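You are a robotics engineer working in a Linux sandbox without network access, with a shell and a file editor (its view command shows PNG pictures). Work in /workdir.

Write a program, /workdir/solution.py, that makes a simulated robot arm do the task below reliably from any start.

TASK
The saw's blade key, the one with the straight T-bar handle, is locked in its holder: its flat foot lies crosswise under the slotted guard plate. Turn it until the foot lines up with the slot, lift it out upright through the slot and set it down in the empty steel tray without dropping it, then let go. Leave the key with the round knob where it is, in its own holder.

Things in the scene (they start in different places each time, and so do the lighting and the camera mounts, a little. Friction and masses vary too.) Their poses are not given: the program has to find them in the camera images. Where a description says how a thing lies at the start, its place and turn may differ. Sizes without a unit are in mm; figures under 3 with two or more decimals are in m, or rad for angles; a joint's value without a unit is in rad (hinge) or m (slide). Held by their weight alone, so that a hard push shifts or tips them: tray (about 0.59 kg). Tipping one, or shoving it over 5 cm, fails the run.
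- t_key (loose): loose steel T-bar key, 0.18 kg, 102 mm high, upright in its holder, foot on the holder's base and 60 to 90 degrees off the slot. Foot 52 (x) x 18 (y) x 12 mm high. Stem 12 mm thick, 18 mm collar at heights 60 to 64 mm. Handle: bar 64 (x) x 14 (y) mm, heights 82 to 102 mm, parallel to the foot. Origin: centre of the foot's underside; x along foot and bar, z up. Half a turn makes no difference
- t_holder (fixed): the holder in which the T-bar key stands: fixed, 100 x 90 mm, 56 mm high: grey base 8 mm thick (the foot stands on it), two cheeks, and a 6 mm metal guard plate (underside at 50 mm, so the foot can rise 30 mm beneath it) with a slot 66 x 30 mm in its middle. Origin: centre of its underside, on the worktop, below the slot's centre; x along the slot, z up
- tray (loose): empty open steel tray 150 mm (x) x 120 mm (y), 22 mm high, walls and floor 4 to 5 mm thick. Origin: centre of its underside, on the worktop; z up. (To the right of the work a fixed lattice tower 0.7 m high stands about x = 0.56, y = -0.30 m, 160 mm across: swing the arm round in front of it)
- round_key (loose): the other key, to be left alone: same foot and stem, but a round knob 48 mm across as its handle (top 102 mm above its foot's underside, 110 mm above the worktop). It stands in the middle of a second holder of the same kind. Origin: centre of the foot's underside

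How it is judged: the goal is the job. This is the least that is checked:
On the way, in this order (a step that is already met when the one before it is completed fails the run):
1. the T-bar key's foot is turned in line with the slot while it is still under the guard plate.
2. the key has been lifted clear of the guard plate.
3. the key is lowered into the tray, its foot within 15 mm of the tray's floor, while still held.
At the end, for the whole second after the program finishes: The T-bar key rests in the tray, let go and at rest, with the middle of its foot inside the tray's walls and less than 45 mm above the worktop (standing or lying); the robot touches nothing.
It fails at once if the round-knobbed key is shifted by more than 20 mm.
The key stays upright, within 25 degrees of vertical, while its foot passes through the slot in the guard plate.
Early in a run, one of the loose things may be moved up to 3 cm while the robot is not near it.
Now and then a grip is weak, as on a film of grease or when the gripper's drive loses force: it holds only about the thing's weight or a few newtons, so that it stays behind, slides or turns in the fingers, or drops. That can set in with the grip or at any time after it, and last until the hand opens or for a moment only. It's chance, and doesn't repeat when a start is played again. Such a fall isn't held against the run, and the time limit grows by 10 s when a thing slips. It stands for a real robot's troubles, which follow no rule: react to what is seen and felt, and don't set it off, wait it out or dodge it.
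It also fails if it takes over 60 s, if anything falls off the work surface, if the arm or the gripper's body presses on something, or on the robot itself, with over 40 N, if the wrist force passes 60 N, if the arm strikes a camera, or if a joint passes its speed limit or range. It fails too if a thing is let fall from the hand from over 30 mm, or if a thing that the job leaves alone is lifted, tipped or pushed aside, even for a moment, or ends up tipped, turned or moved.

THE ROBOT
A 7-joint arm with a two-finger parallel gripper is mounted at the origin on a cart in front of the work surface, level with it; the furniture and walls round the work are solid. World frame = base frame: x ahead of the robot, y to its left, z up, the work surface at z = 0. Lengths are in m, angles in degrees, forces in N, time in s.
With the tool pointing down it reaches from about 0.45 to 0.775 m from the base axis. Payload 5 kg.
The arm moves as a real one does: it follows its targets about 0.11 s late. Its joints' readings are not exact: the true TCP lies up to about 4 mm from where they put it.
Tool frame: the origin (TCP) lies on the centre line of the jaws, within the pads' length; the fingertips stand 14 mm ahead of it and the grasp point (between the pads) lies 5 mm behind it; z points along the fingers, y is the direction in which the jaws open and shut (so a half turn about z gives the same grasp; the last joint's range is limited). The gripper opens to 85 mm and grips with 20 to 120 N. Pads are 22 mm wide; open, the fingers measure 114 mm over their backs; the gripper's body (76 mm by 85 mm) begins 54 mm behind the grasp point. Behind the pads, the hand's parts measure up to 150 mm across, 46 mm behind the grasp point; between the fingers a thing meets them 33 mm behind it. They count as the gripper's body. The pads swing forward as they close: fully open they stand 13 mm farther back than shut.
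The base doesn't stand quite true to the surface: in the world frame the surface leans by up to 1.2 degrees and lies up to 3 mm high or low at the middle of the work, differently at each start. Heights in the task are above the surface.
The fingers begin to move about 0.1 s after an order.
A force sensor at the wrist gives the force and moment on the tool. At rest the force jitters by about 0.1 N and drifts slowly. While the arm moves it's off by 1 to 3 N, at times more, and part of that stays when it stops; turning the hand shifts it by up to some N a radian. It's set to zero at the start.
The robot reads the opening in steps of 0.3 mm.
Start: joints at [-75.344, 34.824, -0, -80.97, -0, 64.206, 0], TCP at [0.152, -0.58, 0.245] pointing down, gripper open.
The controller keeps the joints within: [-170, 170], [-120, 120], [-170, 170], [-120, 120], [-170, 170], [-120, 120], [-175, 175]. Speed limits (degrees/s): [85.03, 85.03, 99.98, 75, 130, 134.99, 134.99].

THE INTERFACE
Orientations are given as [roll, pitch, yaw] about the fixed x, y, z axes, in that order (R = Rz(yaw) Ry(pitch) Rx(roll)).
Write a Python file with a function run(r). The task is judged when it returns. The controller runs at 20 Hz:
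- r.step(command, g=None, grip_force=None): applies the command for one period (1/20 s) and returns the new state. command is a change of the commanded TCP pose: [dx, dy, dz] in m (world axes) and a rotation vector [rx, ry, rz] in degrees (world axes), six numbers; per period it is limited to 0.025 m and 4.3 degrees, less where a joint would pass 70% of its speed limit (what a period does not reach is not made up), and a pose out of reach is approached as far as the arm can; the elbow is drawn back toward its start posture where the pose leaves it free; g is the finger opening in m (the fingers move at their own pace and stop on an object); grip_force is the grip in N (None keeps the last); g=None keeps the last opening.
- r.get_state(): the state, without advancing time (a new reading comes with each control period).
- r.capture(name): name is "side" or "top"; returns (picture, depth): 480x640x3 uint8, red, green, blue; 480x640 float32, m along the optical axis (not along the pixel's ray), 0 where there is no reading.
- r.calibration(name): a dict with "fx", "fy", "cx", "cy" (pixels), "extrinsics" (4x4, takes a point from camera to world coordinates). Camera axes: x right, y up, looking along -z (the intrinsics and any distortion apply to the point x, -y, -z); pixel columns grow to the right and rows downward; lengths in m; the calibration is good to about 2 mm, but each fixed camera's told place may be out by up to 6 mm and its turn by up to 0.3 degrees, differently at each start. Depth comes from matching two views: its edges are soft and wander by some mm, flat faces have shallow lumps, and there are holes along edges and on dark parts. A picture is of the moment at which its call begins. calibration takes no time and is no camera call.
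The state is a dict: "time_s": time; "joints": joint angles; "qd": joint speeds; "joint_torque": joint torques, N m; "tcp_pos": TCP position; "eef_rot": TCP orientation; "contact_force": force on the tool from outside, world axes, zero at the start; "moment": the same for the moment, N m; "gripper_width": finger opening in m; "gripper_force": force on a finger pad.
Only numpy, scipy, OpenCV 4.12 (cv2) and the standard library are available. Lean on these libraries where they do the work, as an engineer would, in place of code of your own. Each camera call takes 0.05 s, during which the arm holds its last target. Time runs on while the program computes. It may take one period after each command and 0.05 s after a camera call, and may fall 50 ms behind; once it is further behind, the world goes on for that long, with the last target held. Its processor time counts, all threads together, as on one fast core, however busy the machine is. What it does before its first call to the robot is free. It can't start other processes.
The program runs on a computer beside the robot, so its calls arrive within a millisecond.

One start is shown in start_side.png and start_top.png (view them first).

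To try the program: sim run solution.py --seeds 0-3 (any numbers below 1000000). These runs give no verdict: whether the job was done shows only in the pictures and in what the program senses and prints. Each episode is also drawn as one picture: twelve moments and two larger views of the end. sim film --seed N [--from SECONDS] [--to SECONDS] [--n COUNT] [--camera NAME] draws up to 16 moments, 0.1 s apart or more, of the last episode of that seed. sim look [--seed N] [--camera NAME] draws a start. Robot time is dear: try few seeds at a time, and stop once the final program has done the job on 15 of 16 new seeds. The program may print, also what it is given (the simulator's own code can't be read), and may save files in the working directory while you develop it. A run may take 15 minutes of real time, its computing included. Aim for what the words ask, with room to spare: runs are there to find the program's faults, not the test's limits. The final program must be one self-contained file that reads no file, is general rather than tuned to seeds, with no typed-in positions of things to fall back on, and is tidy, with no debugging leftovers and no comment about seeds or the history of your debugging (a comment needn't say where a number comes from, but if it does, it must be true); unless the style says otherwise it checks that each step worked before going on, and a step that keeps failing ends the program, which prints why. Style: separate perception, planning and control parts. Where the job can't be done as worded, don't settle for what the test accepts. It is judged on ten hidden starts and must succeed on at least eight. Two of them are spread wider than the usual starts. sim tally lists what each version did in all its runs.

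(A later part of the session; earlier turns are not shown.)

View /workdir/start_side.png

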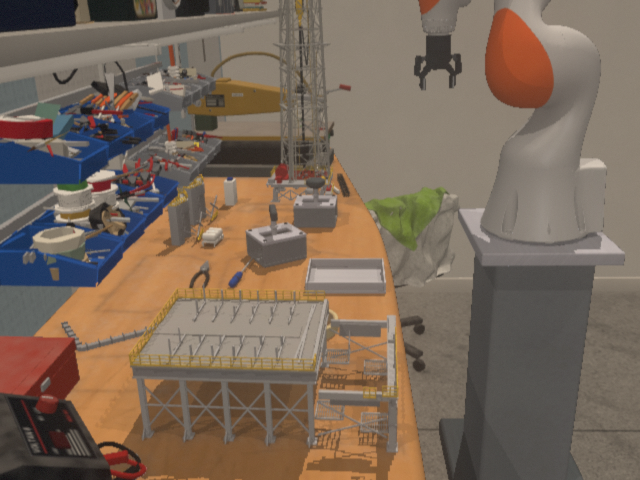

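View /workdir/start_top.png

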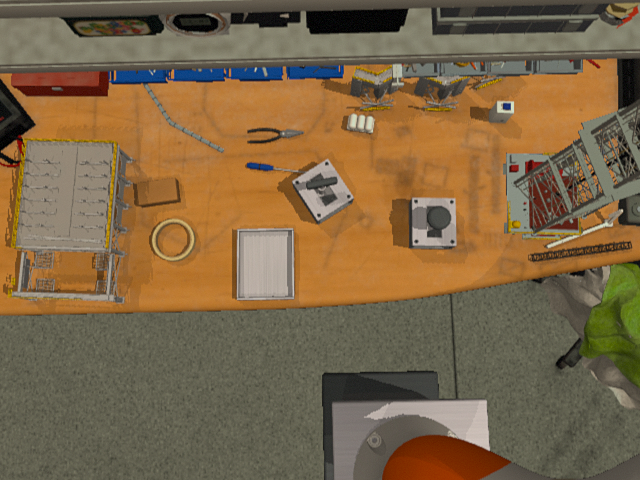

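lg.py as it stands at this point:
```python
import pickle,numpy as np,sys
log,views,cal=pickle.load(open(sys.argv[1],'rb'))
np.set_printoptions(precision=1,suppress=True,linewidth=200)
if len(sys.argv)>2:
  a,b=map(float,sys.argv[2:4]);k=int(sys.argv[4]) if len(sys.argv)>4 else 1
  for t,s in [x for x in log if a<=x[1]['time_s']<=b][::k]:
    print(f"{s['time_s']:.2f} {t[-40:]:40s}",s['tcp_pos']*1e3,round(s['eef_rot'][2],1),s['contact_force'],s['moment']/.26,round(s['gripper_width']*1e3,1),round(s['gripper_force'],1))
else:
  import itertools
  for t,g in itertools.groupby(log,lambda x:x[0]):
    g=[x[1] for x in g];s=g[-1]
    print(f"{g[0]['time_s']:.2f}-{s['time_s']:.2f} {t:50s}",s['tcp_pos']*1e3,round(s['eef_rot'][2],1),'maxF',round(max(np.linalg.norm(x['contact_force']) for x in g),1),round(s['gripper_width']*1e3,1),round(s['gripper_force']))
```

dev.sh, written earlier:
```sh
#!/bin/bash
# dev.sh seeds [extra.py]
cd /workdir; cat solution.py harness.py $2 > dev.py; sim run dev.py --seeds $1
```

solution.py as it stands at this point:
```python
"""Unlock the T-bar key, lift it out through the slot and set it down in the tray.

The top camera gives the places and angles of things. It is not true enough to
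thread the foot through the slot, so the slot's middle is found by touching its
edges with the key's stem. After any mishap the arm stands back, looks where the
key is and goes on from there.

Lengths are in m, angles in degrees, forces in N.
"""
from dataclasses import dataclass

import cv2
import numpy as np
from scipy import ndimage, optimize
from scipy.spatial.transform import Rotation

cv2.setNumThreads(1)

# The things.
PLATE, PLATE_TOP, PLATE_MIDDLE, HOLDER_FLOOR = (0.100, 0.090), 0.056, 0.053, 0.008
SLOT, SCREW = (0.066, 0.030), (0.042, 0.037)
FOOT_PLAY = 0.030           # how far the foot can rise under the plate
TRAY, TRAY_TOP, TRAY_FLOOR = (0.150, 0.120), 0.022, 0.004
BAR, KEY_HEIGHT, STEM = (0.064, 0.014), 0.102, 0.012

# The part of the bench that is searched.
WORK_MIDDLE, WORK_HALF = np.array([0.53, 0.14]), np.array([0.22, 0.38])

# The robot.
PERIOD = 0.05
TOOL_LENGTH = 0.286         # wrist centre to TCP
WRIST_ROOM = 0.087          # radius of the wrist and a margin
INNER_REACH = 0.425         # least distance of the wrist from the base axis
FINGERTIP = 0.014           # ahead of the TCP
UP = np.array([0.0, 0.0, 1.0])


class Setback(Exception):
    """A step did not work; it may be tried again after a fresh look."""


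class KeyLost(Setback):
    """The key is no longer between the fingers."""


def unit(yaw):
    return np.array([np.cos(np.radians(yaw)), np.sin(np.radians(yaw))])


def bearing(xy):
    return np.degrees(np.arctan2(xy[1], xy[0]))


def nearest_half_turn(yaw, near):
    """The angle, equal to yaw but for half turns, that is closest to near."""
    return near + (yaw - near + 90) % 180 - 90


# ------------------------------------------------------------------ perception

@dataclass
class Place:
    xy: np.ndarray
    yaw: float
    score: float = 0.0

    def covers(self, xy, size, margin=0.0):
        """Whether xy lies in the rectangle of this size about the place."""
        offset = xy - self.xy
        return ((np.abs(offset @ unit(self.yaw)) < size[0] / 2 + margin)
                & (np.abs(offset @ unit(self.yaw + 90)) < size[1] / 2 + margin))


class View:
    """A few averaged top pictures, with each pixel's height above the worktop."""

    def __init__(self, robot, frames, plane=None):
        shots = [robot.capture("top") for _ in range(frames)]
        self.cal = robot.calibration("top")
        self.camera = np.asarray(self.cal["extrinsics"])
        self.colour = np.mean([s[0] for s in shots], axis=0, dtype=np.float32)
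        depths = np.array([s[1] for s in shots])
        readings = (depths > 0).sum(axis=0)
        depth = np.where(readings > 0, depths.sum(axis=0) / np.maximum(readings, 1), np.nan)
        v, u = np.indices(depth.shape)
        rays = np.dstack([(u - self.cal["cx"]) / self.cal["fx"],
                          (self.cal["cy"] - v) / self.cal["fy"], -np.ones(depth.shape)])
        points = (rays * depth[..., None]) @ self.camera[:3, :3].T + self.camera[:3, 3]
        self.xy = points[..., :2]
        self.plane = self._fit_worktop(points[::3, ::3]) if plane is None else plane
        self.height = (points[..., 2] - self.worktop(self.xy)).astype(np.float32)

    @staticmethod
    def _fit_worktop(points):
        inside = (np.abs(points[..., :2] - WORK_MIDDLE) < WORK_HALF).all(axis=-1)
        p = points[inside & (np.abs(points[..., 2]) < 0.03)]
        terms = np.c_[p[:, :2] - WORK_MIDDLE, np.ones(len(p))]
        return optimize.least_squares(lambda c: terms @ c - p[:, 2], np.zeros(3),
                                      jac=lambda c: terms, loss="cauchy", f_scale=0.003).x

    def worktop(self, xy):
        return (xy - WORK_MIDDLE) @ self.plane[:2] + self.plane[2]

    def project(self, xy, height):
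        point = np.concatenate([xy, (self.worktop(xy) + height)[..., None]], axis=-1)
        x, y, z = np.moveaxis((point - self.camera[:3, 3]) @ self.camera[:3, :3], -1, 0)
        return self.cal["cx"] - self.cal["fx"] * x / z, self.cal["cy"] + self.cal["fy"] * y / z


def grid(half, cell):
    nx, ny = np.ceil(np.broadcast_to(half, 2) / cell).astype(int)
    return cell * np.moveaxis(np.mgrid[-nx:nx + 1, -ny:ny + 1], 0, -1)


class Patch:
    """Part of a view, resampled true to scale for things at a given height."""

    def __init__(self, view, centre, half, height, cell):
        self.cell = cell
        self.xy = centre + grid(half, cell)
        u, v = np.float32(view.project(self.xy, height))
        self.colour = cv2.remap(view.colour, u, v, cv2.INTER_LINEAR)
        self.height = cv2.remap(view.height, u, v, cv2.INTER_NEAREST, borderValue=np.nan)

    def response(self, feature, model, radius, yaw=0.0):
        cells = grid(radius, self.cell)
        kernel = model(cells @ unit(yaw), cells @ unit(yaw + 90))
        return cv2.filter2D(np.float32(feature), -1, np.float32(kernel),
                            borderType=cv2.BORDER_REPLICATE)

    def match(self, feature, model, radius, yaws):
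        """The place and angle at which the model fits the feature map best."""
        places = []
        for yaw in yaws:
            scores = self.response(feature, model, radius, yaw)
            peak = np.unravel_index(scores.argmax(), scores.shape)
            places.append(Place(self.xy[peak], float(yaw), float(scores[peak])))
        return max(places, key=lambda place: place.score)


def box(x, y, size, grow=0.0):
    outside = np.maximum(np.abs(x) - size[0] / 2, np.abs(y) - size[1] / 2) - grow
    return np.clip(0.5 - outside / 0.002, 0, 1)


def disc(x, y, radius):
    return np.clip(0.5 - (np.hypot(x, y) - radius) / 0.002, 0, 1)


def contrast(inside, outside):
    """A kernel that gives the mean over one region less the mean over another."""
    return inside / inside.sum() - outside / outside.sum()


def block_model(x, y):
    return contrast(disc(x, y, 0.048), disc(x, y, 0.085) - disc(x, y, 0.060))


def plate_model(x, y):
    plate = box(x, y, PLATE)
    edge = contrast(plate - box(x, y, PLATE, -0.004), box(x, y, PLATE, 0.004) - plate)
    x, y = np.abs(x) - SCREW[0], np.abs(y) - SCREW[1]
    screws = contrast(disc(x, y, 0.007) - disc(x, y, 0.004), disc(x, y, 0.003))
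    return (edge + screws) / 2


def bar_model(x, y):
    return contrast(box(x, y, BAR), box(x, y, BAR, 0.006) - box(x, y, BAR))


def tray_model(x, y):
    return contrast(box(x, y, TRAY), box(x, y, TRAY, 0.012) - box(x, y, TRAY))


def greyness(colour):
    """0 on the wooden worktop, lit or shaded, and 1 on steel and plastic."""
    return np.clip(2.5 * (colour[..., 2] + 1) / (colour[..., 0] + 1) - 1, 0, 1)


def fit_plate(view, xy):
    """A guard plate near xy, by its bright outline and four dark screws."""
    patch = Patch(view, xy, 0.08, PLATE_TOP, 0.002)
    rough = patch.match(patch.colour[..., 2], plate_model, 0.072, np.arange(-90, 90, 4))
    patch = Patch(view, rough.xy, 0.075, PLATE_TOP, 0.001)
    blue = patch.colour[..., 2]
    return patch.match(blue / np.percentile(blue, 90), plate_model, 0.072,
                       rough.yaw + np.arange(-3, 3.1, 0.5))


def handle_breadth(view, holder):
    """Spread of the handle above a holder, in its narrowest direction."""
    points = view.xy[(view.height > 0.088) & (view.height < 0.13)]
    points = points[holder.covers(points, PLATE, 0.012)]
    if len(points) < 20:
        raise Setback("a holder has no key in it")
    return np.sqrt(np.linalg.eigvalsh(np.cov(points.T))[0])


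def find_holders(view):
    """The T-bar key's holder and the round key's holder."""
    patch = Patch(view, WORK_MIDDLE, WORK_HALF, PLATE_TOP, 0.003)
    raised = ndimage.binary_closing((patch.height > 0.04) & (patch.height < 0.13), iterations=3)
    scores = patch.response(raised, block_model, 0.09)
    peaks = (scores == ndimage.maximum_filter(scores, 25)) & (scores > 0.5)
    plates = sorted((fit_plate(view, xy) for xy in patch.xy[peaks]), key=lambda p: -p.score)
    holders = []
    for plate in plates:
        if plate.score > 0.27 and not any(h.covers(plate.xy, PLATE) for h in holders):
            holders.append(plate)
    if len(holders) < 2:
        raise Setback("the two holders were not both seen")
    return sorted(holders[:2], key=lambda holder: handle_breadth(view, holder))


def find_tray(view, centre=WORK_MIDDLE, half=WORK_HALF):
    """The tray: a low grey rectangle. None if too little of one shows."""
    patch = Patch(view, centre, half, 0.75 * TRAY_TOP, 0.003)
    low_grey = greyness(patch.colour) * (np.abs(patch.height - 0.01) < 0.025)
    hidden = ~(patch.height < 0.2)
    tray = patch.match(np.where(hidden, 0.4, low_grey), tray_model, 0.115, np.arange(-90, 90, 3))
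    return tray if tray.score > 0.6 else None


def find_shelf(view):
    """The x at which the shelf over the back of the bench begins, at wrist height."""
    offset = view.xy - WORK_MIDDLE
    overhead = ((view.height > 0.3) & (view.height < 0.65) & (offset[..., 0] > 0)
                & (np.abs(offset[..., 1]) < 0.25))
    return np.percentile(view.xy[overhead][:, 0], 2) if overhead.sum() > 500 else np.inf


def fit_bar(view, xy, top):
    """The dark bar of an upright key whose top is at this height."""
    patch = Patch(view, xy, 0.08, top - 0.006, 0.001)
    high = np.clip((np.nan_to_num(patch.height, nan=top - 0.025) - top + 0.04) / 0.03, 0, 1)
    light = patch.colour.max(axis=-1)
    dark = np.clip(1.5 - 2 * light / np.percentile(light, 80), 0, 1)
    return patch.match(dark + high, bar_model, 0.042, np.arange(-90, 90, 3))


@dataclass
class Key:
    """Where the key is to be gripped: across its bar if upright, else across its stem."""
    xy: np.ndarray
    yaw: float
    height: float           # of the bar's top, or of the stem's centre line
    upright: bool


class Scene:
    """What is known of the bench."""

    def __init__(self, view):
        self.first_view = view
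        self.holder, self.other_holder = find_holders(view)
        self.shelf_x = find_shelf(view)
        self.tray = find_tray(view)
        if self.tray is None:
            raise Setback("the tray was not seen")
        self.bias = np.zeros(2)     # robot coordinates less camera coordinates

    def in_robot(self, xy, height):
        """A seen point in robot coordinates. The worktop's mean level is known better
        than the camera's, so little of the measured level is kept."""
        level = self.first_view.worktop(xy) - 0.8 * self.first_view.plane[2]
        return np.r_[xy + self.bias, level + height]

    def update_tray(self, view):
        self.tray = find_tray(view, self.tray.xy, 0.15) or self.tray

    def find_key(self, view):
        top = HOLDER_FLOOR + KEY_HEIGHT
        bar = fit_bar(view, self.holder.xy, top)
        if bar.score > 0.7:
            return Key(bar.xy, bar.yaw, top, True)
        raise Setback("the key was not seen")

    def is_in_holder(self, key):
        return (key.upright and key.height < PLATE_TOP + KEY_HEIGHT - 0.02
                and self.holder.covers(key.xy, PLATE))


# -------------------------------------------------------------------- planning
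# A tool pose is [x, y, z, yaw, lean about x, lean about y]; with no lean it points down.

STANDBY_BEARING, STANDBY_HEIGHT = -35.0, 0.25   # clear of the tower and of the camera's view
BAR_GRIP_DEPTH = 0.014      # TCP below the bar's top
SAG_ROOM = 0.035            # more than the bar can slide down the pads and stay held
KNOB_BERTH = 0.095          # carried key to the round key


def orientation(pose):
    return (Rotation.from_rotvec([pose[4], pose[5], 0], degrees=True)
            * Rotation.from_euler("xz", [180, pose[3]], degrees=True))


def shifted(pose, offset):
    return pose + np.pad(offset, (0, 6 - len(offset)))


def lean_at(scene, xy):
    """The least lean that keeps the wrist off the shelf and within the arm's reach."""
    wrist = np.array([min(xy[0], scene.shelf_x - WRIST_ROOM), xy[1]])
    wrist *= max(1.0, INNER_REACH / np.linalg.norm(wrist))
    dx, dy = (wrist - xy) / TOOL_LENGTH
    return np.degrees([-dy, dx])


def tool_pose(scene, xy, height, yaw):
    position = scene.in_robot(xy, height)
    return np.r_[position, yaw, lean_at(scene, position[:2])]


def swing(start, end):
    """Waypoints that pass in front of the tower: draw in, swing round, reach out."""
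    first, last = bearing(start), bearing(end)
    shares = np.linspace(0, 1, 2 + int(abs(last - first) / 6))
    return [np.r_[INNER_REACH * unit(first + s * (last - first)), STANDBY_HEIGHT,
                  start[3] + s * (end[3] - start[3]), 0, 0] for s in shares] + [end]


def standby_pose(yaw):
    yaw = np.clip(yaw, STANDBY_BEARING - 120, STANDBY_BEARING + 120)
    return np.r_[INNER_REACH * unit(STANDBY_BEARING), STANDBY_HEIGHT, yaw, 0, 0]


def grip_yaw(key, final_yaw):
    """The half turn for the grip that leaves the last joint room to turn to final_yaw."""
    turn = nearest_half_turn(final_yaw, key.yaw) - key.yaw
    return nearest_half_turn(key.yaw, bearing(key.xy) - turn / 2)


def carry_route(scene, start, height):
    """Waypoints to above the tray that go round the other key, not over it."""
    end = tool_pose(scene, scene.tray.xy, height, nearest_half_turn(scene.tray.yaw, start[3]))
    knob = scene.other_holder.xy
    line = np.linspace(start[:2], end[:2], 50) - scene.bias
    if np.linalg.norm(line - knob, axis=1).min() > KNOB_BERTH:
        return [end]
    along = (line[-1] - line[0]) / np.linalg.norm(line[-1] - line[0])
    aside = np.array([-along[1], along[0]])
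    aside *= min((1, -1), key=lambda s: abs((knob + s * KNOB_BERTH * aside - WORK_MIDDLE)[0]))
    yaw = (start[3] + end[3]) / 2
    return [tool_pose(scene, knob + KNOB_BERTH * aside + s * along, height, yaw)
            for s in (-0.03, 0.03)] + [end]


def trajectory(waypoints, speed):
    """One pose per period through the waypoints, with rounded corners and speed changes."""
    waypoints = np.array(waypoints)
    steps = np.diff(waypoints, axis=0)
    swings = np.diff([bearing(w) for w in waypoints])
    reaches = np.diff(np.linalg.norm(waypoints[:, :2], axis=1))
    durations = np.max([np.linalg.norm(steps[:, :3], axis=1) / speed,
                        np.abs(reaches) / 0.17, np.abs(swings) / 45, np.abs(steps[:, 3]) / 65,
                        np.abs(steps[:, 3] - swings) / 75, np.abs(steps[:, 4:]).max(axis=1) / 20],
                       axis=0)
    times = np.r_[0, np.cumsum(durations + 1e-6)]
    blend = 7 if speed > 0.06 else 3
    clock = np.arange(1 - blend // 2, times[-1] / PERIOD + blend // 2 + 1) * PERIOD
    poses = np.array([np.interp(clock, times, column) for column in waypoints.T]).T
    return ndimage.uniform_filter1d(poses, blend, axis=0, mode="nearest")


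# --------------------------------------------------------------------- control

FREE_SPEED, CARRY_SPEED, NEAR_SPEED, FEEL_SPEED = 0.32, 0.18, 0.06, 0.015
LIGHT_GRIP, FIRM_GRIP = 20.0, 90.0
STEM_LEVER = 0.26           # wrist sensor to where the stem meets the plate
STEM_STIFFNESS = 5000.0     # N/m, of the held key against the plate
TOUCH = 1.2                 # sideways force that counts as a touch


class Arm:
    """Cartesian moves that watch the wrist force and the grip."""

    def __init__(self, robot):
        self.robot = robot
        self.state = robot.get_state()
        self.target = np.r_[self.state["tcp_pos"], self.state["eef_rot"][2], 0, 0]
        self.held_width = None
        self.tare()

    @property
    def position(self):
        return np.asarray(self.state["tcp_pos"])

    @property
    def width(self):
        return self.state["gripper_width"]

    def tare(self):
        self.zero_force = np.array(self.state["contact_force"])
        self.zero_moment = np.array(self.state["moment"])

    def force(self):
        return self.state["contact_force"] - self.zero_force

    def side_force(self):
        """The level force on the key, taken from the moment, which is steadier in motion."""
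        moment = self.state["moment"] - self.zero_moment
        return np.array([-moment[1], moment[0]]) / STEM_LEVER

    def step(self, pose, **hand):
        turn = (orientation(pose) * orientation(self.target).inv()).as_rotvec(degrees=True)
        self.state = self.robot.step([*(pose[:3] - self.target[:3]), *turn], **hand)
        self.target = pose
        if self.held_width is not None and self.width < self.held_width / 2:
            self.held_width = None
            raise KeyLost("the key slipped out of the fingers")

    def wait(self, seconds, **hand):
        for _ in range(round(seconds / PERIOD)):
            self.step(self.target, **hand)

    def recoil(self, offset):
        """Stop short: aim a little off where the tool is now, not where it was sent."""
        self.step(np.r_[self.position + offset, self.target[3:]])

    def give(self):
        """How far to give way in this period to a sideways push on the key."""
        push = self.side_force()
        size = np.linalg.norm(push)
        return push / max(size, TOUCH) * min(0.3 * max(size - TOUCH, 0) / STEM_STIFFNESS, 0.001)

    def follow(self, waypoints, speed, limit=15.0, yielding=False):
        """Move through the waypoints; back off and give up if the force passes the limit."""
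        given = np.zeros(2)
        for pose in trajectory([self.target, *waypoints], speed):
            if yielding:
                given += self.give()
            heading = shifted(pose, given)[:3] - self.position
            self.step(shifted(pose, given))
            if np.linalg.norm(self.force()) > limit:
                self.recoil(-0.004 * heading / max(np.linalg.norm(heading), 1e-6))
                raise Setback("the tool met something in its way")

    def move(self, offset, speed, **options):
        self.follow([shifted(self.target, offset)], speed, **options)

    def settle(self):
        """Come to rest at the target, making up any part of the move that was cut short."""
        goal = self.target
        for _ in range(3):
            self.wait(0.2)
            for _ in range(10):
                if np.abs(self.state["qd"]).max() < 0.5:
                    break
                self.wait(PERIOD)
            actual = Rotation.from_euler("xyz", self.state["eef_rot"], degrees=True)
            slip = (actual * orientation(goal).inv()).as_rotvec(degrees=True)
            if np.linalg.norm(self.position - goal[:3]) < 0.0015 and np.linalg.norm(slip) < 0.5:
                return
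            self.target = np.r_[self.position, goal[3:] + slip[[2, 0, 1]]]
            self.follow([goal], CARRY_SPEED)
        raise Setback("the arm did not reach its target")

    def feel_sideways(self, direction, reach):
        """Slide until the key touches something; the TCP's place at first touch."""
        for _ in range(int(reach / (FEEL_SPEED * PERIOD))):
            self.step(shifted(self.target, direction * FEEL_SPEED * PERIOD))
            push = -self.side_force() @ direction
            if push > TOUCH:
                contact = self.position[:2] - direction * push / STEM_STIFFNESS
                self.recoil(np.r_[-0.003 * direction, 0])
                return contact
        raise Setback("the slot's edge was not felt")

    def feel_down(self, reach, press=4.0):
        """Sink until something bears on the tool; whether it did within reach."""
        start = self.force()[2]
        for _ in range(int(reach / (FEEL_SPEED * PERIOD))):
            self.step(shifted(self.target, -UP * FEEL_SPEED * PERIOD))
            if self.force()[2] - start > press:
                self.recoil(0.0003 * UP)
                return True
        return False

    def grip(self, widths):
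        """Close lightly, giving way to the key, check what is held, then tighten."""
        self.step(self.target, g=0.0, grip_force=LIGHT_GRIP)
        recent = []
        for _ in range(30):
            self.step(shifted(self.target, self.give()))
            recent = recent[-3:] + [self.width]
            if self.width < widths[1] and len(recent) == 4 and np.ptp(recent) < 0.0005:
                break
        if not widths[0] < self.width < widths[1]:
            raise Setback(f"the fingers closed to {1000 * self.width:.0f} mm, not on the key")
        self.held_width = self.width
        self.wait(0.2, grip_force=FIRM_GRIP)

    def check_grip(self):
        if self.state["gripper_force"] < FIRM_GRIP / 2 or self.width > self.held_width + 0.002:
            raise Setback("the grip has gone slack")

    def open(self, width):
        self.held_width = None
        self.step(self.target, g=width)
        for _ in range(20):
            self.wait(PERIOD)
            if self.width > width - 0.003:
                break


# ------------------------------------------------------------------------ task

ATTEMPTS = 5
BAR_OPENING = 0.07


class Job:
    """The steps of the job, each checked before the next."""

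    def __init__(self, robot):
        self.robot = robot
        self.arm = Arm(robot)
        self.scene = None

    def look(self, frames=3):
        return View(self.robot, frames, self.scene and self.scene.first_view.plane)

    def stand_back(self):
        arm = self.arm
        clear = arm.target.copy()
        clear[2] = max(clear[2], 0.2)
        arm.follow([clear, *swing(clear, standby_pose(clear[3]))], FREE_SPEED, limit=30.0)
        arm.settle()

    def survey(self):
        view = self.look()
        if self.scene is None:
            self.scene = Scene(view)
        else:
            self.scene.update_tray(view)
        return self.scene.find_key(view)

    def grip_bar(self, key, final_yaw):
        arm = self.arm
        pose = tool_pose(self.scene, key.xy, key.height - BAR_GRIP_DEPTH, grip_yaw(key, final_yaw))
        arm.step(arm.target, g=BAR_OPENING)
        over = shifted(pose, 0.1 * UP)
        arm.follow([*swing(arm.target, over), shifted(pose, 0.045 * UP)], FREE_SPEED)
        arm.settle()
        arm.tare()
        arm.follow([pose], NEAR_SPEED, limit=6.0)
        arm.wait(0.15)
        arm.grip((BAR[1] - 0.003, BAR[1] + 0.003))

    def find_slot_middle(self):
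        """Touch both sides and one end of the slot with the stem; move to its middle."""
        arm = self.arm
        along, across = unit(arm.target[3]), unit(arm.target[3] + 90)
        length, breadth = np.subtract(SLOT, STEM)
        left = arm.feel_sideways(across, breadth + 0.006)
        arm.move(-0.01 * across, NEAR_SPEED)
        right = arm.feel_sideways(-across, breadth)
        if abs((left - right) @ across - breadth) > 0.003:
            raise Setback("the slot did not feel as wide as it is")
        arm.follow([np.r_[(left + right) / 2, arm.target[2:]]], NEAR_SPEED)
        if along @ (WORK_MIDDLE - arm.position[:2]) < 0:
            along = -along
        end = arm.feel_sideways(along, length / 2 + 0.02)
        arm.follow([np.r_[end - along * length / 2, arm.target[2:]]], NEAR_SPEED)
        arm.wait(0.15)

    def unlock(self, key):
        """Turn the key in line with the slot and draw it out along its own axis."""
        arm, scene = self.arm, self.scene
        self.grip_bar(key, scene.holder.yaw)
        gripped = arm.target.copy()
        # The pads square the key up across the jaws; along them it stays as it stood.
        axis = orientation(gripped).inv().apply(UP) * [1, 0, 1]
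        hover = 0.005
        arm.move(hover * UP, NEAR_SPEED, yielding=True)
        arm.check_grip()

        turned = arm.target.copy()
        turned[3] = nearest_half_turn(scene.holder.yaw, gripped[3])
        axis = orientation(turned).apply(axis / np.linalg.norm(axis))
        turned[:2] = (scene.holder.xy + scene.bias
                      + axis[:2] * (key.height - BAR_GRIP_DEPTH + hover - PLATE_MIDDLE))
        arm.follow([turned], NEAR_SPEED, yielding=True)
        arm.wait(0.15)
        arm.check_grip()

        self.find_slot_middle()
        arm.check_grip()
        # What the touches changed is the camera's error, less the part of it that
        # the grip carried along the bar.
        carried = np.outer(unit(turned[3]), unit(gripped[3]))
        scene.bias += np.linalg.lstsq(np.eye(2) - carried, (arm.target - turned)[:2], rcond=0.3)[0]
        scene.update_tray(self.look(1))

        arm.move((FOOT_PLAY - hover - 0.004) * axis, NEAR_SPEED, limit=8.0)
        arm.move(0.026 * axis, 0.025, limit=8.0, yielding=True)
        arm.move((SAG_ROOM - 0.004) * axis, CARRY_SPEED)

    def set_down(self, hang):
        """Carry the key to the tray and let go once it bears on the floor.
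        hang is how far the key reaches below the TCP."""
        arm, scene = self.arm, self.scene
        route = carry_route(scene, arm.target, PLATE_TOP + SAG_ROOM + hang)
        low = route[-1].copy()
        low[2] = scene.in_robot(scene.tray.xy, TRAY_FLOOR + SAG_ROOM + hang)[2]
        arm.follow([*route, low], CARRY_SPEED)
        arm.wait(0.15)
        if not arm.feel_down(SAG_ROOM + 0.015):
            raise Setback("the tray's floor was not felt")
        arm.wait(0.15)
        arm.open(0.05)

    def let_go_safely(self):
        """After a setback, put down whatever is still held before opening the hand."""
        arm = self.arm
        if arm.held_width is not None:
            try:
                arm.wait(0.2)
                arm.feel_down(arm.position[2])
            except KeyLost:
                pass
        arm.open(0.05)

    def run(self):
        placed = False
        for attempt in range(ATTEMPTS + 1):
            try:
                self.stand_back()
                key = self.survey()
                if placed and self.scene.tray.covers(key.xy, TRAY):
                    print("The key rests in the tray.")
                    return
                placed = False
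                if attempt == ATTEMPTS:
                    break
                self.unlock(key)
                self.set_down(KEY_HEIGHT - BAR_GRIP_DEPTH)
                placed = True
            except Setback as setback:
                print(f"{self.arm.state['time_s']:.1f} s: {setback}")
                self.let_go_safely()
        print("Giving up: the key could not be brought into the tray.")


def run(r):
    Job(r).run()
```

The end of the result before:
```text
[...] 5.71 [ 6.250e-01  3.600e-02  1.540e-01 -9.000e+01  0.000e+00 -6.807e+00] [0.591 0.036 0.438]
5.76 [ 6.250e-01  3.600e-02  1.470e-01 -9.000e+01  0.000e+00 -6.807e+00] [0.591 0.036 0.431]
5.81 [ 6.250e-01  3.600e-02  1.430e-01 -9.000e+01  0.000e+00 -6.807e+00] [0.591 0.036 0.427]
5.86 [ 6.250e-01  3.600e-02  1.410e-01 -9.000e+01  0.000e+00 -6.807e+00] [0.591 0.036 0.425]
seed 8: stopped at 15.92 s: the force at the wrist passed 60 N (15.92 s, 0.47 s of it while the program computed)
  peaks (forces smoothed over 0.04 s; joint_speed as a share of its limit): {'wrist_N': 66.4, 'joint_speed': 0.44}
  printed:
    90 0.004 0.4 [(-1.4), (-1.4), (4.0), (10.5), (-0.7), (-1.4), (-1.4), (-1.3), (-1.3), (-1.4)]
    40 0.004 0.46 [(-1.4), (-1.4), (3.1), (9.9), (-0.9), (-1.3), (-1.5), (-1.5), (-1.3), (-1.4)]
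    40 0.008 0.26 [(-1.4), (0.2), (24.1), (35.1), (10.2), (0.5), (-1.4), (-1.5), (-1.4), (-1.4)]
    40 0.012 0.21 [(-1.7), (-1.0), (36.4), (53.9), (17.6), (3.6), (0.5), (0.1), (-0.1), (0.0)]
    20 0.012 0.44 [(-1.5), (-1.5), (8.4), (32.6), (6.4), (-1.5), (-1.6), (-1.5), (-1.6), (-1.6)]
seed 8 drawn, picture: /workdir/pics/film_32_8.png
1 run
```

```bash
cd /workdir; cat > exp3.py <<'E'
def _run(self):
    self.stand_back(); key=self.survey(); a=self.arm; print('shelf',self.scene.shelf_x,self.scene.first_view.plane)
    first=True
    for y,zw,x0 in ((.035,.51,.545),(.035,.48,.555),(.035,.45,.56),(.035,.42,.57),(.30,.48,.555)):
        p=np.r_[x0,y,zw-TOOL_LENGTH,0,0,0]
        a.follow(swing(a.target,p) if first else [np.r_[.545,a.target[1:]],np.r_[.545,p[1:]],p],.2);first=False;a.settle()
        h=[];hit=None
        for i in range(170):
            a.step(shifted(a.target,[.0003]));h.append(a.state['joint_torque'][[1,3]].copy())
            if i>12:
                d=h[-1]-np.mean(h[-10:-3],0)
                if abs(d[0])>2.2 or abs(d[1])>2.2: hit=d;break
        print(y,zw,a.position.round(4),hit,np.std(h[-12:-3],0).round(2)); a.recoil([-.004,0,0]);a.wait(.2)
Job.run=_run
E
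./dev.sh 8 exp3.py
```

```text
seed 8: ran (45.38 s, 0.62 s of it while the program computed)
  peaks (forces smoothed over 0.04 s; joint_speed as a share of its limit): {'wrist_N': 2.08, 'joint_speed': 0.42}
  printed:
    shelf 0.6803553538722644 [-0.00837256 -0.00031481  0.00941441]
    0.035 0.51 [0.5946 0.035  0.2239] [4.07238128 4.27247234] [0.11 0.02]
    0.035 0.48 [0.59  0.035 0.194] [1.46078775 2.34344255] [0.09 0.03]
    0.035 0.45 [0.5866 0.0351 0.1639] [2.999702   3.86476803] [0.08 0.04]
    0.035 0.42 [0.591  0.035  0.1339] [1.72032864 3.62224495] [0.08 0.04]
    0.3 0.48 [0.6054 0.3    0.1939] None [0.08 0.03]
    /workdir/logs/1479.pkl stand_back@0.1 follow@3.3 settle@5.8 @6.5 recoil@14.9 wait@14.9 follow@15.1 settle@15.9 @16.1 recoil@22.1 wait@22.1 follow@22.3 settle@23.1 @23.3 recoil@27.9 wait@27.9 follow@28.1 settle@29.0 @29.2 recoil@32.8 wait@32.8 follow@33.0 settle@35.0 @35.2 recoil@43.7 wait@43.8
    holder [0.459 0.001] bias [0. 0.] shelf 0.68 tray [0.533 0.203] moved [0. 0.]
seed 8 drawn, picture: /workdir/pics/film_33_8.png
1 run
```

```bash
cd /workdir; python3 - <<'E'
s=open('solution.py').read()
def rep(a,b):
    global s
    assert s.count(a)==1,a
    s=s.replace(a,b)
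def between(a,b,new):
    global s
    i=s.index(a);j=s.index(b,i);s=s[:i]+new+s[j:]
rep('''WRIST_ROOM = 0.087          # radius of the wrist and a margin
''','')
rep('''INNER_REACH = 0.425         # least distance of the wrist from the base axis
''','')
between('STANDBY_BEARING, STANDBY_HEIGHT','def orientation','''INNER_REACH = 0.425         # least distance of the wrist from the base axis
TOWER, TOWER_ROOM = np.array([0.56, -0.30]), 0.20
# Wrist centre to shelf edge, by TCP height: low down, the wrist dips below the shelf.
SHELF_ROOM = ([0.10, 0.135], [0.098, 0.118])
STANDBY_BEARING, STANDBY_HEIGHT = -35.0, 0.25   # clear of the tower and of the camera's view
BAR_GRIP_DEPTH = 0.012      # TCP below the bar's top
SAG_ROOM = 0.03             # more than the bar can slide down the pads and stay held
CARRY_HEIGHT = PLATE_TOP + SAG_ROOM + 0.004     # of the key's lowest point
KNOB_BERTH = 0.095          # carried key to the round key


''')
between('def lean_at','def swing','''def wrist_offset(pose):
    """Where the wrist stands, in plan, from the TCP."""
    return orientation(pose).apply([0, 0, -TOOL_LENGTH])[:2]


def pitched(yaw, pitch):
    """The wrist offset of a tool that is pitched about the axis of its jaws."""
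    return TOOL_LENGTH * np.sin(np.radians(pitch)) * unit(yaw)


def free_wrist(scene, wrist, height):
    """The nearest place for the wrist that is clear of tower and shelf and within reach."""
    wrist = TOWER + (wrist - TOWER) * max(1.0, TOWER_ROOM / np.linalg.norm(wrist - TOWER))
    wrist[0] = min(wrist[0], scene.shelf_x - np.interp(height, *SHELF_ROOM))
    return wrist * max(1.0, INNER_REACH / np.linalg.norm(wrist))


def tool_pose(scene, xy, height, yaw, pitch=0.0):
    """The pose at a seen place, leaning beyond the pitch only if the wrist has no room."""
    offset = free_wrist(scene, xy + pitched(yaw, pitch), height) - xy
    distance = max(np.linalg.norm(offset), 1e-9)
    lean = np.degrees(np.arcsin(distance / TOOL_LENGTH)) * offset / distance
    return np.r_[scene.in_robot(xy, height), yaw, -lean[1], lean[0]]


def pitch_of(pose):
    return np.degrees(np.arcsin(wrist_offset(pose) @ unit(pose[3]) / TOOL_LENGTH))


def raised(scene, pose, height):
    """The pose straight above another, with the lean it needs at that height."""
    above = tool_pose(scene, pose[:2] - scene.bias, height, pose[3], pitch_of(pose))
    return np.r_[pose[:2], max(pose[2], above[2]), above[3:]]


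def plan_grip(scene, key, height, stops):
    """The grip's pose, and the yaws at the stops (places) to which the key then goes.

    Pitching the hand about its jaws makes room for the wrist without tilting the key, so
    the pitch and the half turn are chosen to need the least other lean, above all at the
    first stop."""
    yaws = [nearest_half_turn(stops[0].yaw, bearing(stops[0].xy))]
    for stop in stops[1:]:
        yaws.append(nearest_half_turn(stop.yaw, yaws[-1]))

    def tilt(xy, height, yaw, pitch):
        wrist = xy + pitched(yaw, pitch)
        return np.degrees(np.linalg.norm(free_wrist(scene, wrist, height) - wrist) / TOOL_LENGTH)

    def cost(choice):
        yaw, pitch = choice
        tilts = [tilt(stop.xy, STANDBY_HEIGHT, y, pitch) for stop, y in zip(stops, yaws)]
        return (tilt(key.xy, height, yaw, pitch) + 4 * tilts[0] + sum(tilts[1:])
                + 0.1 * abs(pitch) + 0.05 * abs(yaw - yaws[0]))

    nearest = nearest_half_turn(key.yaw, yaws[0])
    choices = [(yaw, pitch) for yaw in nearest + np.array([-180, 0, 180])
               for pitch in range(-20, 21) if abs(yaw - bearing(key.xy)) < 150]
    return tool_pose(scene, key.xy, height, *min(choices, key=cost)), yaws


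''')
between('def grip_yaw','def trajectory','''def carry_route(scene, start, height, pitch):
    """Waypoints to above the tray that go round the other key, not over it."""
    end_yaw = nearest_half_turn(scene.tray.yaw, start[3])
    end = tool_pose(scene, scene.tray.xy, height, end_yaw, pitch)
    knob = scene.other_holder.xy
    line = np.linspace(start[:2] - scene.bias, scene.tray.xy, 50)
    if np.linalg.norm(line - knob, axis=1).min() > KNOB_BERTH:
        return [end]
    along = unit(bearing(line[-1] - line[0]))
    passes = [knob + side * KNOB_BERTH * np.array([-along[1], along[0]]) for side in (1, -1)]
    passing = min(passes, key=lambda xy: abs(xy[0] - WORK_MIDDLE[0]))
    return [tool_pose(scene, passing + s * along, height, (start[3] + end_yaw) / 2, pitch)
            for s in (-0.03, 0.03)] + [end]


''')
rep('''    swings = np.diff([bearing(w) for w in waypoints])
    reaches = np.diff(np.linalg.norm(waypoints[:, :2], axis=1))
''','''    wrists = np.array([pose[:2] + wrist_offset(pose) for pose in waypoints])
    swings = np.diff(bearing(wrists.T))
    reaches = np.diff(np.linalg.norm(wrists, axis=1))
''')
rep('''FREE_SPEED, CARRY_SPEED, NEAR_SPEED, FEEL_SPEED = 0.32, 0.18, 0.06, 0.015
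''','''FREE_SPEED, CARRY_SPEED, NEAR_SPEED = 0.32, 0.18, 0.06
# A touch is soft sideways but very stiff up and down.
FEEL_SPEED, CREEP_SPEED, LANDING_SPEED = 0.015, 0.008, 0.004
''')
between('    def feel_down','    def grip(self','''    def feel_down(self, reach, speed):
        """Sink until something bears on the tool and stop just above it; whether it did."""
        recent = [self.force()[2]]
        for _ in range(int(reach / (speed * PERIOD))):
            self.step(shifted(self.target, -UP * speed * PERIOD))
            if self.force()[2] - np.median(recent) > 3.0:
                touch = self.position
                self.recoil(0.002 * UP)
                self.step(np.r_[touch + 0.0002 * UP, self.target[3:]])
                return True
            recent = recent[-10:] + [self.force()[2]]
        return False

    def land(self, expected, beyond):
        """Sink onto something expected so far below, but which may come sooner or later."""
        self.wait(0.2)
        return (self.feel_down(expected - 0.003, CREEP_SPEED)
                or self.feel_down(0.006, LANDING_SPEED) or self.feel_down(beyond, CREEP_SPEED))

''')
rep("BAR_OPENING = 0.07\n","FULL_OPENING = 0.085\nHOVER = 0.004               # foot above the holder's floor while it is turned\n")
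between('    def stand_back','    def survey','''    def stand_back(self):
        arm = self.arm
        route = [arm.target]
        if self.scene is not None and arm.target[2] < 0.2:
            route = [raised(self.scene, arm.target, height) for height in (0.135, 0.21)]
        arm.follow(route + swing(route[-1], standby_pose(arm.target[3])), FREE_SPEED, limit=30.0)
        arm.settle()

''')
between('    def grip_bar','    def find_slot_middle','''    def reach_over(self, pose, height, opening):
        arm = self.arm
        arm.step(arm.target, g=opening)
        over = raised(self.scene, pose, max(height + 0.04, 0.18))
        arm.follow([*swing(arm.target, over), raised(self.scene, pose, height)], FREE_SPEED)
        arm.settle()
        arm.tare()

    def grip_bar(self, key, stops):
        """Grip an upright key; the yaw it is to have at the first of the stops."""
        arm = self.arm
        pose, yaws = plan_grip(self.scene, key, key.height - BAR_GRIP_DEPTH, stops)
        self.reach_over(pose, key.height + 0.025, FULL_OPENING)
        arm.follow([pose], NEAR_SPEED, limit=6.0)
        arm.wait(0.15)
        arm.grip((BAR[1] - 0.003, BAR[1] + 0.003))
        return yaws[0]

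''')
between('    def unlock','    def run(self)','''    def unlock(self, key):
        """Turn the key in line with the slot and lift it out."""
        arm, scene = self.arm, self.scene
        slot_yaw = self.grip_bar(key, [scene.holder, scene.tray])
        start_xy, start_yaw = arm.target[:2] - scene.bias, arm.target[3]
        self.pitch = pitch_of(arm.target)
        arm.move(HOVER * UP, NEAR_SPEED, yielding=True)
        arm.check_grip()

        height = key.height - BAR_GRIP_DEPTH + HOVER
        turn = [tool_pose(scene, start_xy + s * (scene.holder.xy - start_xy), height,
                          start_yaw + s * (slot_yaw - start_yaw), self.pitch)
                for s in np.linspace(0.2, 1, 5)]
        arm.follow(turn, NEAR_SPEED, yielding=True)
        arm.wait(0.15)
        arm.check_grip()

        self.find_slot_middle()
        arm.check_grip()
        # What the touches changed is the camera's error, less the part of it that
        # the grip carried along the bar.
        carried = np.outer(unit(slot_yaw), unit(start_yaw))
        change = (arm.target - turn[-1])[:2]
        scene.bias += np.linalg.lstsq(np.eye(2) - carried, change, rcond=0.3)[0]
        scene.update_tray(self.look(1))

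        arm.move((FOOT_PLAY - HOVER - 0.003) * UP, NEAR_SPEED, limit=8.0)
        arm.wait(0.1)
        arm.move(0.009 * UP, CREEP_SPEED, limit=6.0)
        arm.move(0.014 * UP, NEAR_SPEED, limit=8.0, yielding=True)

    def set_down(self, hang):
        """Carry the key to the tray and let go once it bears on the floor.
        hang is how far the key reaches below the TCP."""
        arm, scene = self.arm, self.scene
        top = raised(scene, arm.target, CARRY_HEIGHT + hang)
        arm.follow([top], CARRY_SPEED)
        route = carry_route(scene, top, CARRY_HEIGHT + hang, self.pitch)
        low = route[-1].copy()
        low[2] = scene.in_robot(scene.tray.xy, TRAY_FLOOR + SAG_ROOM + hang)[2]
        arm.follow([*route, low], CARRY_SPEED)
        if not arm.land(SAG_ROOM, 0.01):
            raise Setback("the tray's floor was not felt")
        arm.wait(0.15)
        arm.open(0.05)

    def let_go_safely(self):
        """After a setback, put down whatever is still held before opening the hand."""
        arm = self.arm
        if arm.held_width is not None:
            try:
                arm.land(0.0, arm.position[2])
            except KeyLost:
                pass
        arm.open(0.05)

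''')
rep("        self.scene = None\n","        self.scene = None\n        self.pitch = 0.0        # of the hand about its jaws, with the key as it was gripped\n")
open('solution.py','w').write(s)
E
cat > once.py <<'E'
def _run(self):
    try:
        self.stand_back(); key=self.survey(); self.unlock(key); print('pitch',round(self.pitch,1),'lean',self.arm.target[4:].round(1)); self.set_down(KEY_HEIGHT - BAR_GRIP_DEPTH)
    except Setback as e:
        print(self.arm.state['time_s'],e); self.let_go_safely()
    self.stand_back(); self.look(8)
Job.run=_run
E
./dev.sh 27 once.py; python3 lg.py logs/$(ls -t logs|head -1)
```

```text
seed 27: ran (29.87 s, 0.78 s of it while the program computed)
  peaks (forces smoothed over 0.04 s; joint_speed as a share of its limit): {'wrist_N': 6.28, 'joint_speed': 0.5}
  printed:
    pitch -14.0 lean [ -2.9 -13.7]
    /workdir/logs/1511.pkl stand_back@0.1 unlock@3.2 set_down@16.8 stand_back@24.8
    holder [0.624 0.038] bias [-3.9 -1.6] shelf 0.678 tray [0.482 0.338] moved [ 12. -24.]
seed 27 drawn, picture: /workdir/pics/film_34_27.png
1 run
0.05-2.30 stand_back/follow                                  [ 345.3 -247.4  250. ] -75.3 maxF 3.6 85.5 0
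2.35-2.50 stand_back/settle/wait                             [ 348.1 -243.8  250. ] -75.3 maxF 1.5 85.5 0
3.18-3.18 unlock/grip_bar/reach_over                         [ 348.1 -243.8  250. ] -75.3 maxF 0.4 85.5 0
3.23-5.38 unlock/grip_bar/reach_over/follow                  [624.6  36.  141.1] -91.7 maxF 3.6 85.0 0
5.43-6.08 unlock/grip_bar/reach_over/settle/wait             [625.   36.  135.2] -91.7 maxF 1.2 85.0 0
6.13-6.83 unlock/grip_bar/follow                             [624.9  36.  100.2] -91.2 maxF 1.6 85.0 0
6.88-6.98 unlock/grip_bar/wait                               [625.   36.   98.3] -91.1 maxF 0.5 85.0 0
7.03-7.78 unlock/grip_bar/grip                               [625.   36.   98.3] -91.1 maxF 3.0 13.8 20
7.83-7.98 unlock/grip_bar/grip/wait                          [625.1  36.   98.4] -91.2 maxF 5.2 12.6 90
8.03-8.18 unlock/move/follow                                 [624.9  36.  100.6] -91.1 maxF 3.6 12.6 89
8.23-9.53 unlock/follow                                      [623.8  37.7 102. ] -13.7 maxF 3.2 12.6 89
9.58-9.68 unlock/wait                                        [623.8  37.8 102.1] -12.1 maxF 2.7 12.6 89
9.73-10.28 unlock/find_slot_middle/feel_sideways              [625.3  45.2 102.1] -12.0 maxF 4.5 12.6 89
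10.33-10.33 unlock/find_slot_middle/feel_sideways/recoil       [625.4  45.4 102.1] -12.0 maxF 5.9 12.6 89
10.38-10.63 unlock/find_slot_middle/move/follow                [622.9  34.4 101.9] -12.0 maxF 3.0 12.6 89
10.68-11.13 unlock/find_slot_middle/feel_sideways              [621.3  26.6 102. ] -12.0 maxF 6.1 12.6 89
11.18-11.18 unlock/find_slot_middle/feel_sideways/recoil       [621.3  26.3 102. ] -12.0 maxF 8.1 12.6 89
11.23-11.43 unlock/find_slot_middle/follow                     [622.8  34.2 101.9] -12.0 maxF 3.2 12.6 89
11.48-13.68 unlock/find_slot_middle/feel_sideways              [591.6  42.4 101.9] -12.0 maxF 4.3 12.6 89
13.73-13.73 unlock/find_slot_middle/feel_sideways/recoil       [591.3  42.5 102. ] -12.0 maxF 5.3 12.6 89
13.78-14.28 unlock/find_slot_middle/follow                     [616.7  37.  101.8] -12.0 maxF 3.3 12.6 89
14.33-14.43 unlock/find_slot_middle/wait                       [618.3  36.7 101.8] -12.0 maxF 2.6 12.6 89
14.63-15.08 unlock/move/follow                                 [618.5  36.7 122.2] -12.0 maxF 3.1 12.6 89
15.13-15.18 unlock/wait                                        [618.5  36.7 124.5] -12.0 maxF 2.2 12.6 89
15.23-16.78 unlock/move/follow                                 [618.5  36.7 145.1] -12.0 maxF 3.5 12.6 89
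16.83-19.93 set_down/follow                                    [477.9 336.3 127.5] -12.0 maxF 4.1 12.6 89
19.98-20.13 set_down/land/wait                                 [478.  336.3 125.4] -12.0 maxF 3.3 12.6 89
20.18-24.13 set_down/land/feel_down                            [478.1 336.4  96.5] -12.0 maxF 2.8 12.6 89
24.18-24.18 set_down/land/feel_down/recoil                     [478.1 336.4  96.4] -12.0 maxF 2.4 12.6 90
24.23-24.23 set_down/land/feel_down                            [478.  336.3  97. ] -12.0 maxF 1.6 12.6 89
24.28-24.38 set_down/wait                                      [478.  336.2  96.7] -12.0 maxF 2.6 12.6 89
24.43-24.43 set_down/open                                      [478.  336.2  96.6] -12.0 maxF 2.3 12.6 89
24.48-24.73 set_down/open/wait                                 [478.  336.3  96.7] -12.0 maxF 2.1 48.2 0
24.78-27.73 stand_back/follow                                  [ 350.8 -239.6  250. ] -12.0 maxF 3.8 49.9 0
27.78-27.98 stand_back/settle/wait                             [ 348.1 -243.8  250. ] -12.0 maxF 1.4 49.9 0
```

View /workdir/pics/film_34_27.png

```bash
cd /workdir; python3 lg.py logs/1511.pkl 23.7 24.5; cat > drop.py <<'E'
# open the fingers at a share of the carry that depends on the start
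def _inject(s,tag,k):
    if tag=='set_down/follow' and not s.fired:
        sc=s.job.scene; p=s.job.arm.position[:2]
        share=np.linalg.norm(p-sc.holder.xy)/np.linalg.norm(sc.tray.xy-sc.holder.xy)
        want=(sc.holder.xy.sum()*1e3*.618)%1*.9+.05
        if share>want: s.fired=True; print('injected drop at share',round(share,2)); return dict(g=.03)
    if s.fired and not s.n.get('closed') and tag.startswith('set_down'):
        s.n['k']=s.n.get('k',0)+1
        if s.n['k']==4: s.n['closed']=1; return dict(g=0.)
    return k
E
cat drop.py once.py > x.py; ./dev.sh 9-14 x.py
```

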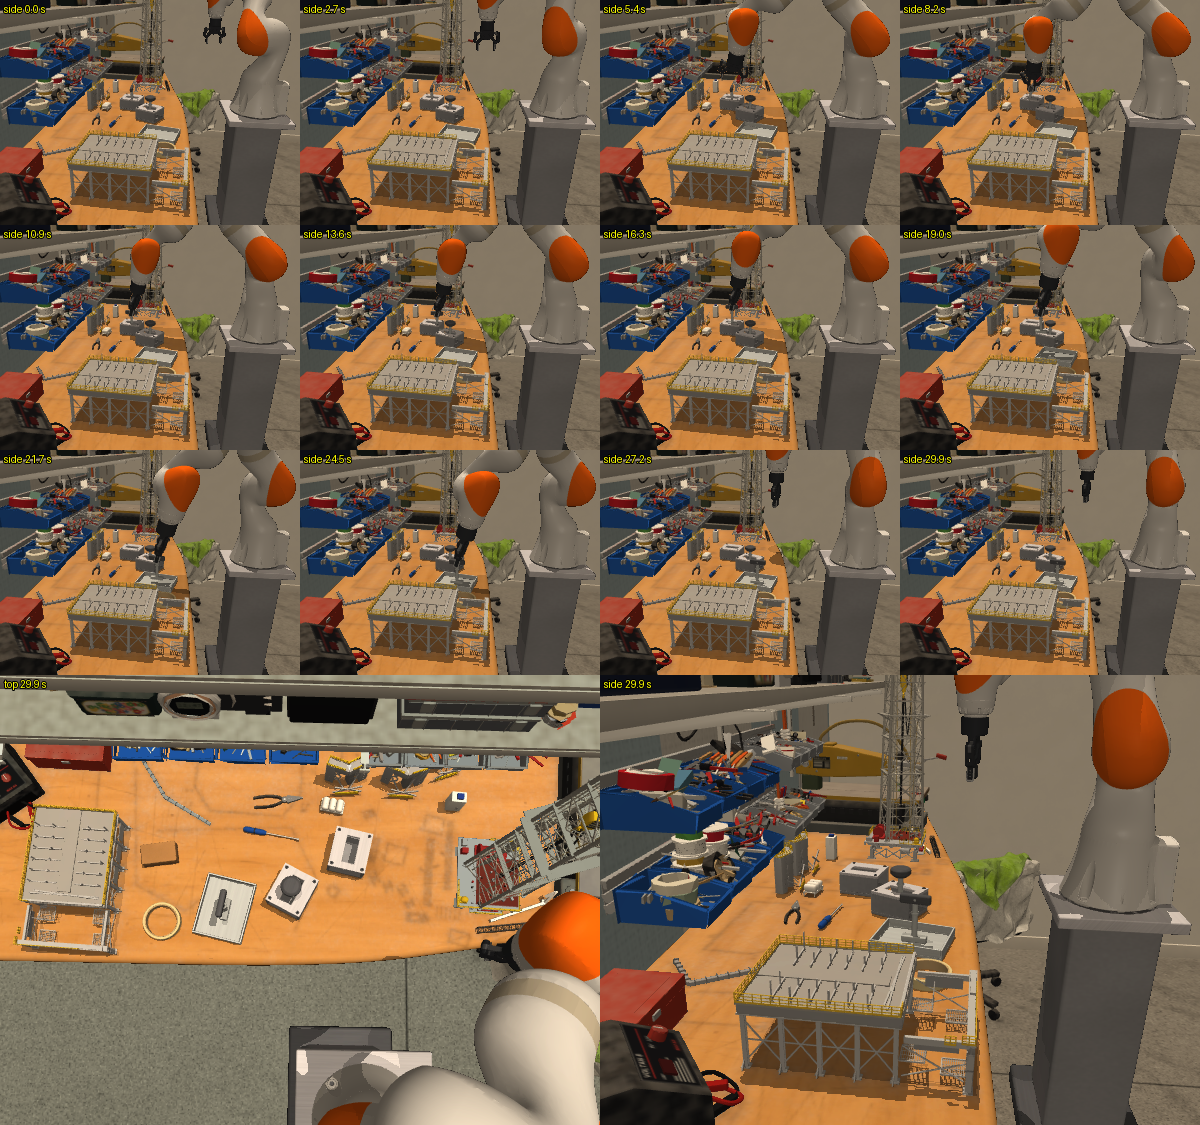

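```text
23.73 set_down/land/feel_down                  [478.  336.3  98. ] -12.0 [-0.   1.3 -2.2] [0.5 1.4 0.1] 12.6 88.8
23.78 set_down/land/feel_down                  [478.  336.3  97.8] -12.0 [-0.2  1.4 -2.2] [0.5 1.4 0.1] 12.6 88.8
23.83 set_down/land/feel_down                  [478.  336.3  97.6] -12.0 [-0.   1.5 -2.2] [0.5 1.4 0.1] 12.6 88.8
23.88 set_down/land/feel_down                  [478.1 336.3  97.4] -12.0 [-0.   1.3 -2.2] [0.5 1.4 0.1] 12.6 88.8
23.93 set_down/land/feel_down                  [478.  336.3  97.2] -12.0 [ 0.   1.3 -2.1] [0.5 1.4 0.1] 12.6 88.8
23.98 set_down/land/feel_down                  [478.1 336.3  97. ] -12.0 [-0.1  1.3 -2.1] [0.5 1.4 0.1] 12.6 88.8
24.03 set_down/land/feel_down                  [478.  336.3  96.8] -12.0 [-0.1  1.3 -2.2] [0.5 1.4 0.1] 12.6 88.8
24.08 set_down/land/feel_down                  [478.  336.3  96.6] -12.0 [-0.3  1.2 -1.9] [0.5 1.4 0.1] 12.6 88.8
24.13 set_down/land/feel_down                  [478.1 336.4  96.5] -12.0 [-0.8  1.2  1.7] [ 0.2  0.9 -0. ] 12.6 89.3
24.18 set_down/land/feel_down/recoil           [478.1 336.4  96.4] -12.0 [-0.2  1.5  1.8] [0.3 0.3 0.1] 12.6 89.6
24.23 set_down/land/feel_down                  [478.  336.3  97. ] -12.0 [ 0.1  1.2 -1. ] [0.4 1.4 0.1] 12.6 88.8
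24.28 set_down/wait                            [478.1 336.4  97.2] -12.0 [ 0.   1.6 -1.6] [0.5 1.3 0.1] 12.6 88.8
24.33 set_down/wait                            [478.  336.3  96.9] -12.0 [-0.2  1.3 -2.2] [0.5 1.4 0.1] 12.6 88.8
24.38 set_down/wait                            [478.  336.2  96.7] -12.0 [-0.2  1.5 -2.2] [0.5 1.4 0.1] 12.6 88.8
24.43 set_down/open                            [478.  336.2  96.6] -12.0 [-0.1  1.3 -1.9] [0.5 1.3 0.1] 12.6 88.9
24.48 set_down/open/wait                       [478.  336.3  96.6] -12.0 [-0.1  1.2 -1.7] [0.5 1.3 0. ] 12.6 88.9
seed 9: ran (22.96 s, 0.76 s of it while the program computed)
  peaks (forces smoothed over 0.04 s; joint_speed as a share of its limit): {'wrist_N': 8.05, 'joint_speed': 0.46}
  printed:
    pitch -5.0 lean [ 1.6 -4.7]
    injected drop at share 0.11
    18.525 the key slipped out of the fingers
    /workdir/logs/1571.pkl stand_back@0.1 unlock@3.2 set_down@17.1 let_go_safely@18.6 stand_back@19.0
    holder [0.526 0.288] bias [ 0.3 -3.2] shelf 0.693 tray [ 0.617 -0.088] moved [21.  6.]
seed 10: ran (23.92 s, 0.77 s of it while the program computed)
  peaks (forces smoothed over 0.04 s; joint_speed as a share of its limit): {'wrist_N': 6.51, 'joint_speed': 0.42}
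  printed:
    pitch 0.0 lean [-0.  0.]
    injected drop at share 0.07
    19.025 the key slipped out of the fingers
    /workdir/logs/1568.pkl stand_back@0.1 unlock@3.2 set_down@17.7 let_go_safely@19.1 stand_back@19.5
    holder [0.506 0.35 ] bias [-1.  -3.2] shelf 0.686 tray [0.473 0.014] moved [  6. -21.]
seed 11: ran (15.74 s, 0.69 s of it while the program computed)
  peaks (forces smoothed over 0.04 s; joint_speed as a share of its limit): {'wrist_N': 13.51, 'joint_speed': 0.42}
  printed:
    7.95 the grip has gone slack
    /workdir/logs/1570.pkl stand_back@0.1 unlock@3.2 let_go_safely@8.0 stand_back@11.4
    holder [ 0.555 -0.014] bias [0. 0.] shelf 0.672 tray [0.449 0.236] moved [0. 0.]
seed 12: ran (22.77 s, 0.77 s of it while the program computed)
  peaks (forces smoothed over 0.04 s; joint_speed as a share of its limit): {'wrist_N': 6.74, 'joint_speed': 0.43}
  printed:
    pitch -0.0 lean [-0. -0.]
    injected drop at share 0.59
    18.2833 the key slipped out of the fingers
    /workdir/logs/1569.pkl stand_back@0.1 unlock@3.2 set_down@15.9 let_go_safely@18.3 stand_back@18.8
    holder [0.477 0.312] bias [-2.3 -5.2] shelf 0.673 tray [ 0.488 -0.037] moved [-12.   6.]
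seed 13: ran (24.77 s, 0.72 s of it while the program computed)
  peaks (forces smoothed over 0.04 s; joint_speed as a share of its limit): {'wrist_N': 7.71, 'joint_speed': 0.45}
  printed:
    pitch -4.0 lean [-1.1 -3.8]
    injected drop at share 0.1
    19.6917 the key slipped out of the fingers
    /workdir/logs/1604.pkl stand_back@0.1 unlock@3.5 set_down@18.3 let_go_safely@19.7 stand_back@20.2
    holder [0.587 0.316] bias [-2.6 -3.8] shelf 0.687 tray [ 0.551 -0.088] moved [ -6. -27.]
seed 14: ran (22.53 s, 0.73 s of it while the program computed)
  peaks (forces smoothed over 0.04 s; joint_speed as a share of its limit): {'wrist_N': 7.05, 'joint_speed': 0.47}
  printed:
    pitch -6.0 lean [ 2.5 -5.4]
    injected drop at share 0.64
    17.9167 the key slipped out of the fingers
    /workdir/logs/1612.pkl stand_back@0.1 unlock@3.2 set_down@15.8 let_go_safely@18.0 stand_back@18.4
    holder [0.481 0.232] bias [ 5.9 -8.1] shelf 0.675 tray [ 0.605 -0.022] moved [21. -6.]
seed 9 drawn, picture: /workdir/pics/film_40_9.png
seed 10 drawn, picture: /workdir/pics/film_40_10.png
seed 11 drawn, picture: /workdir/pics/film_40_11.png
seed 12 drawn, picture: /workdir/pics/film_40_12.png
seed 13 drawn, picture: /workdir/pics/film_40_13.png
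seed 14 drawn, picture: /workdir/pics/film_40_14.png
6 run
```

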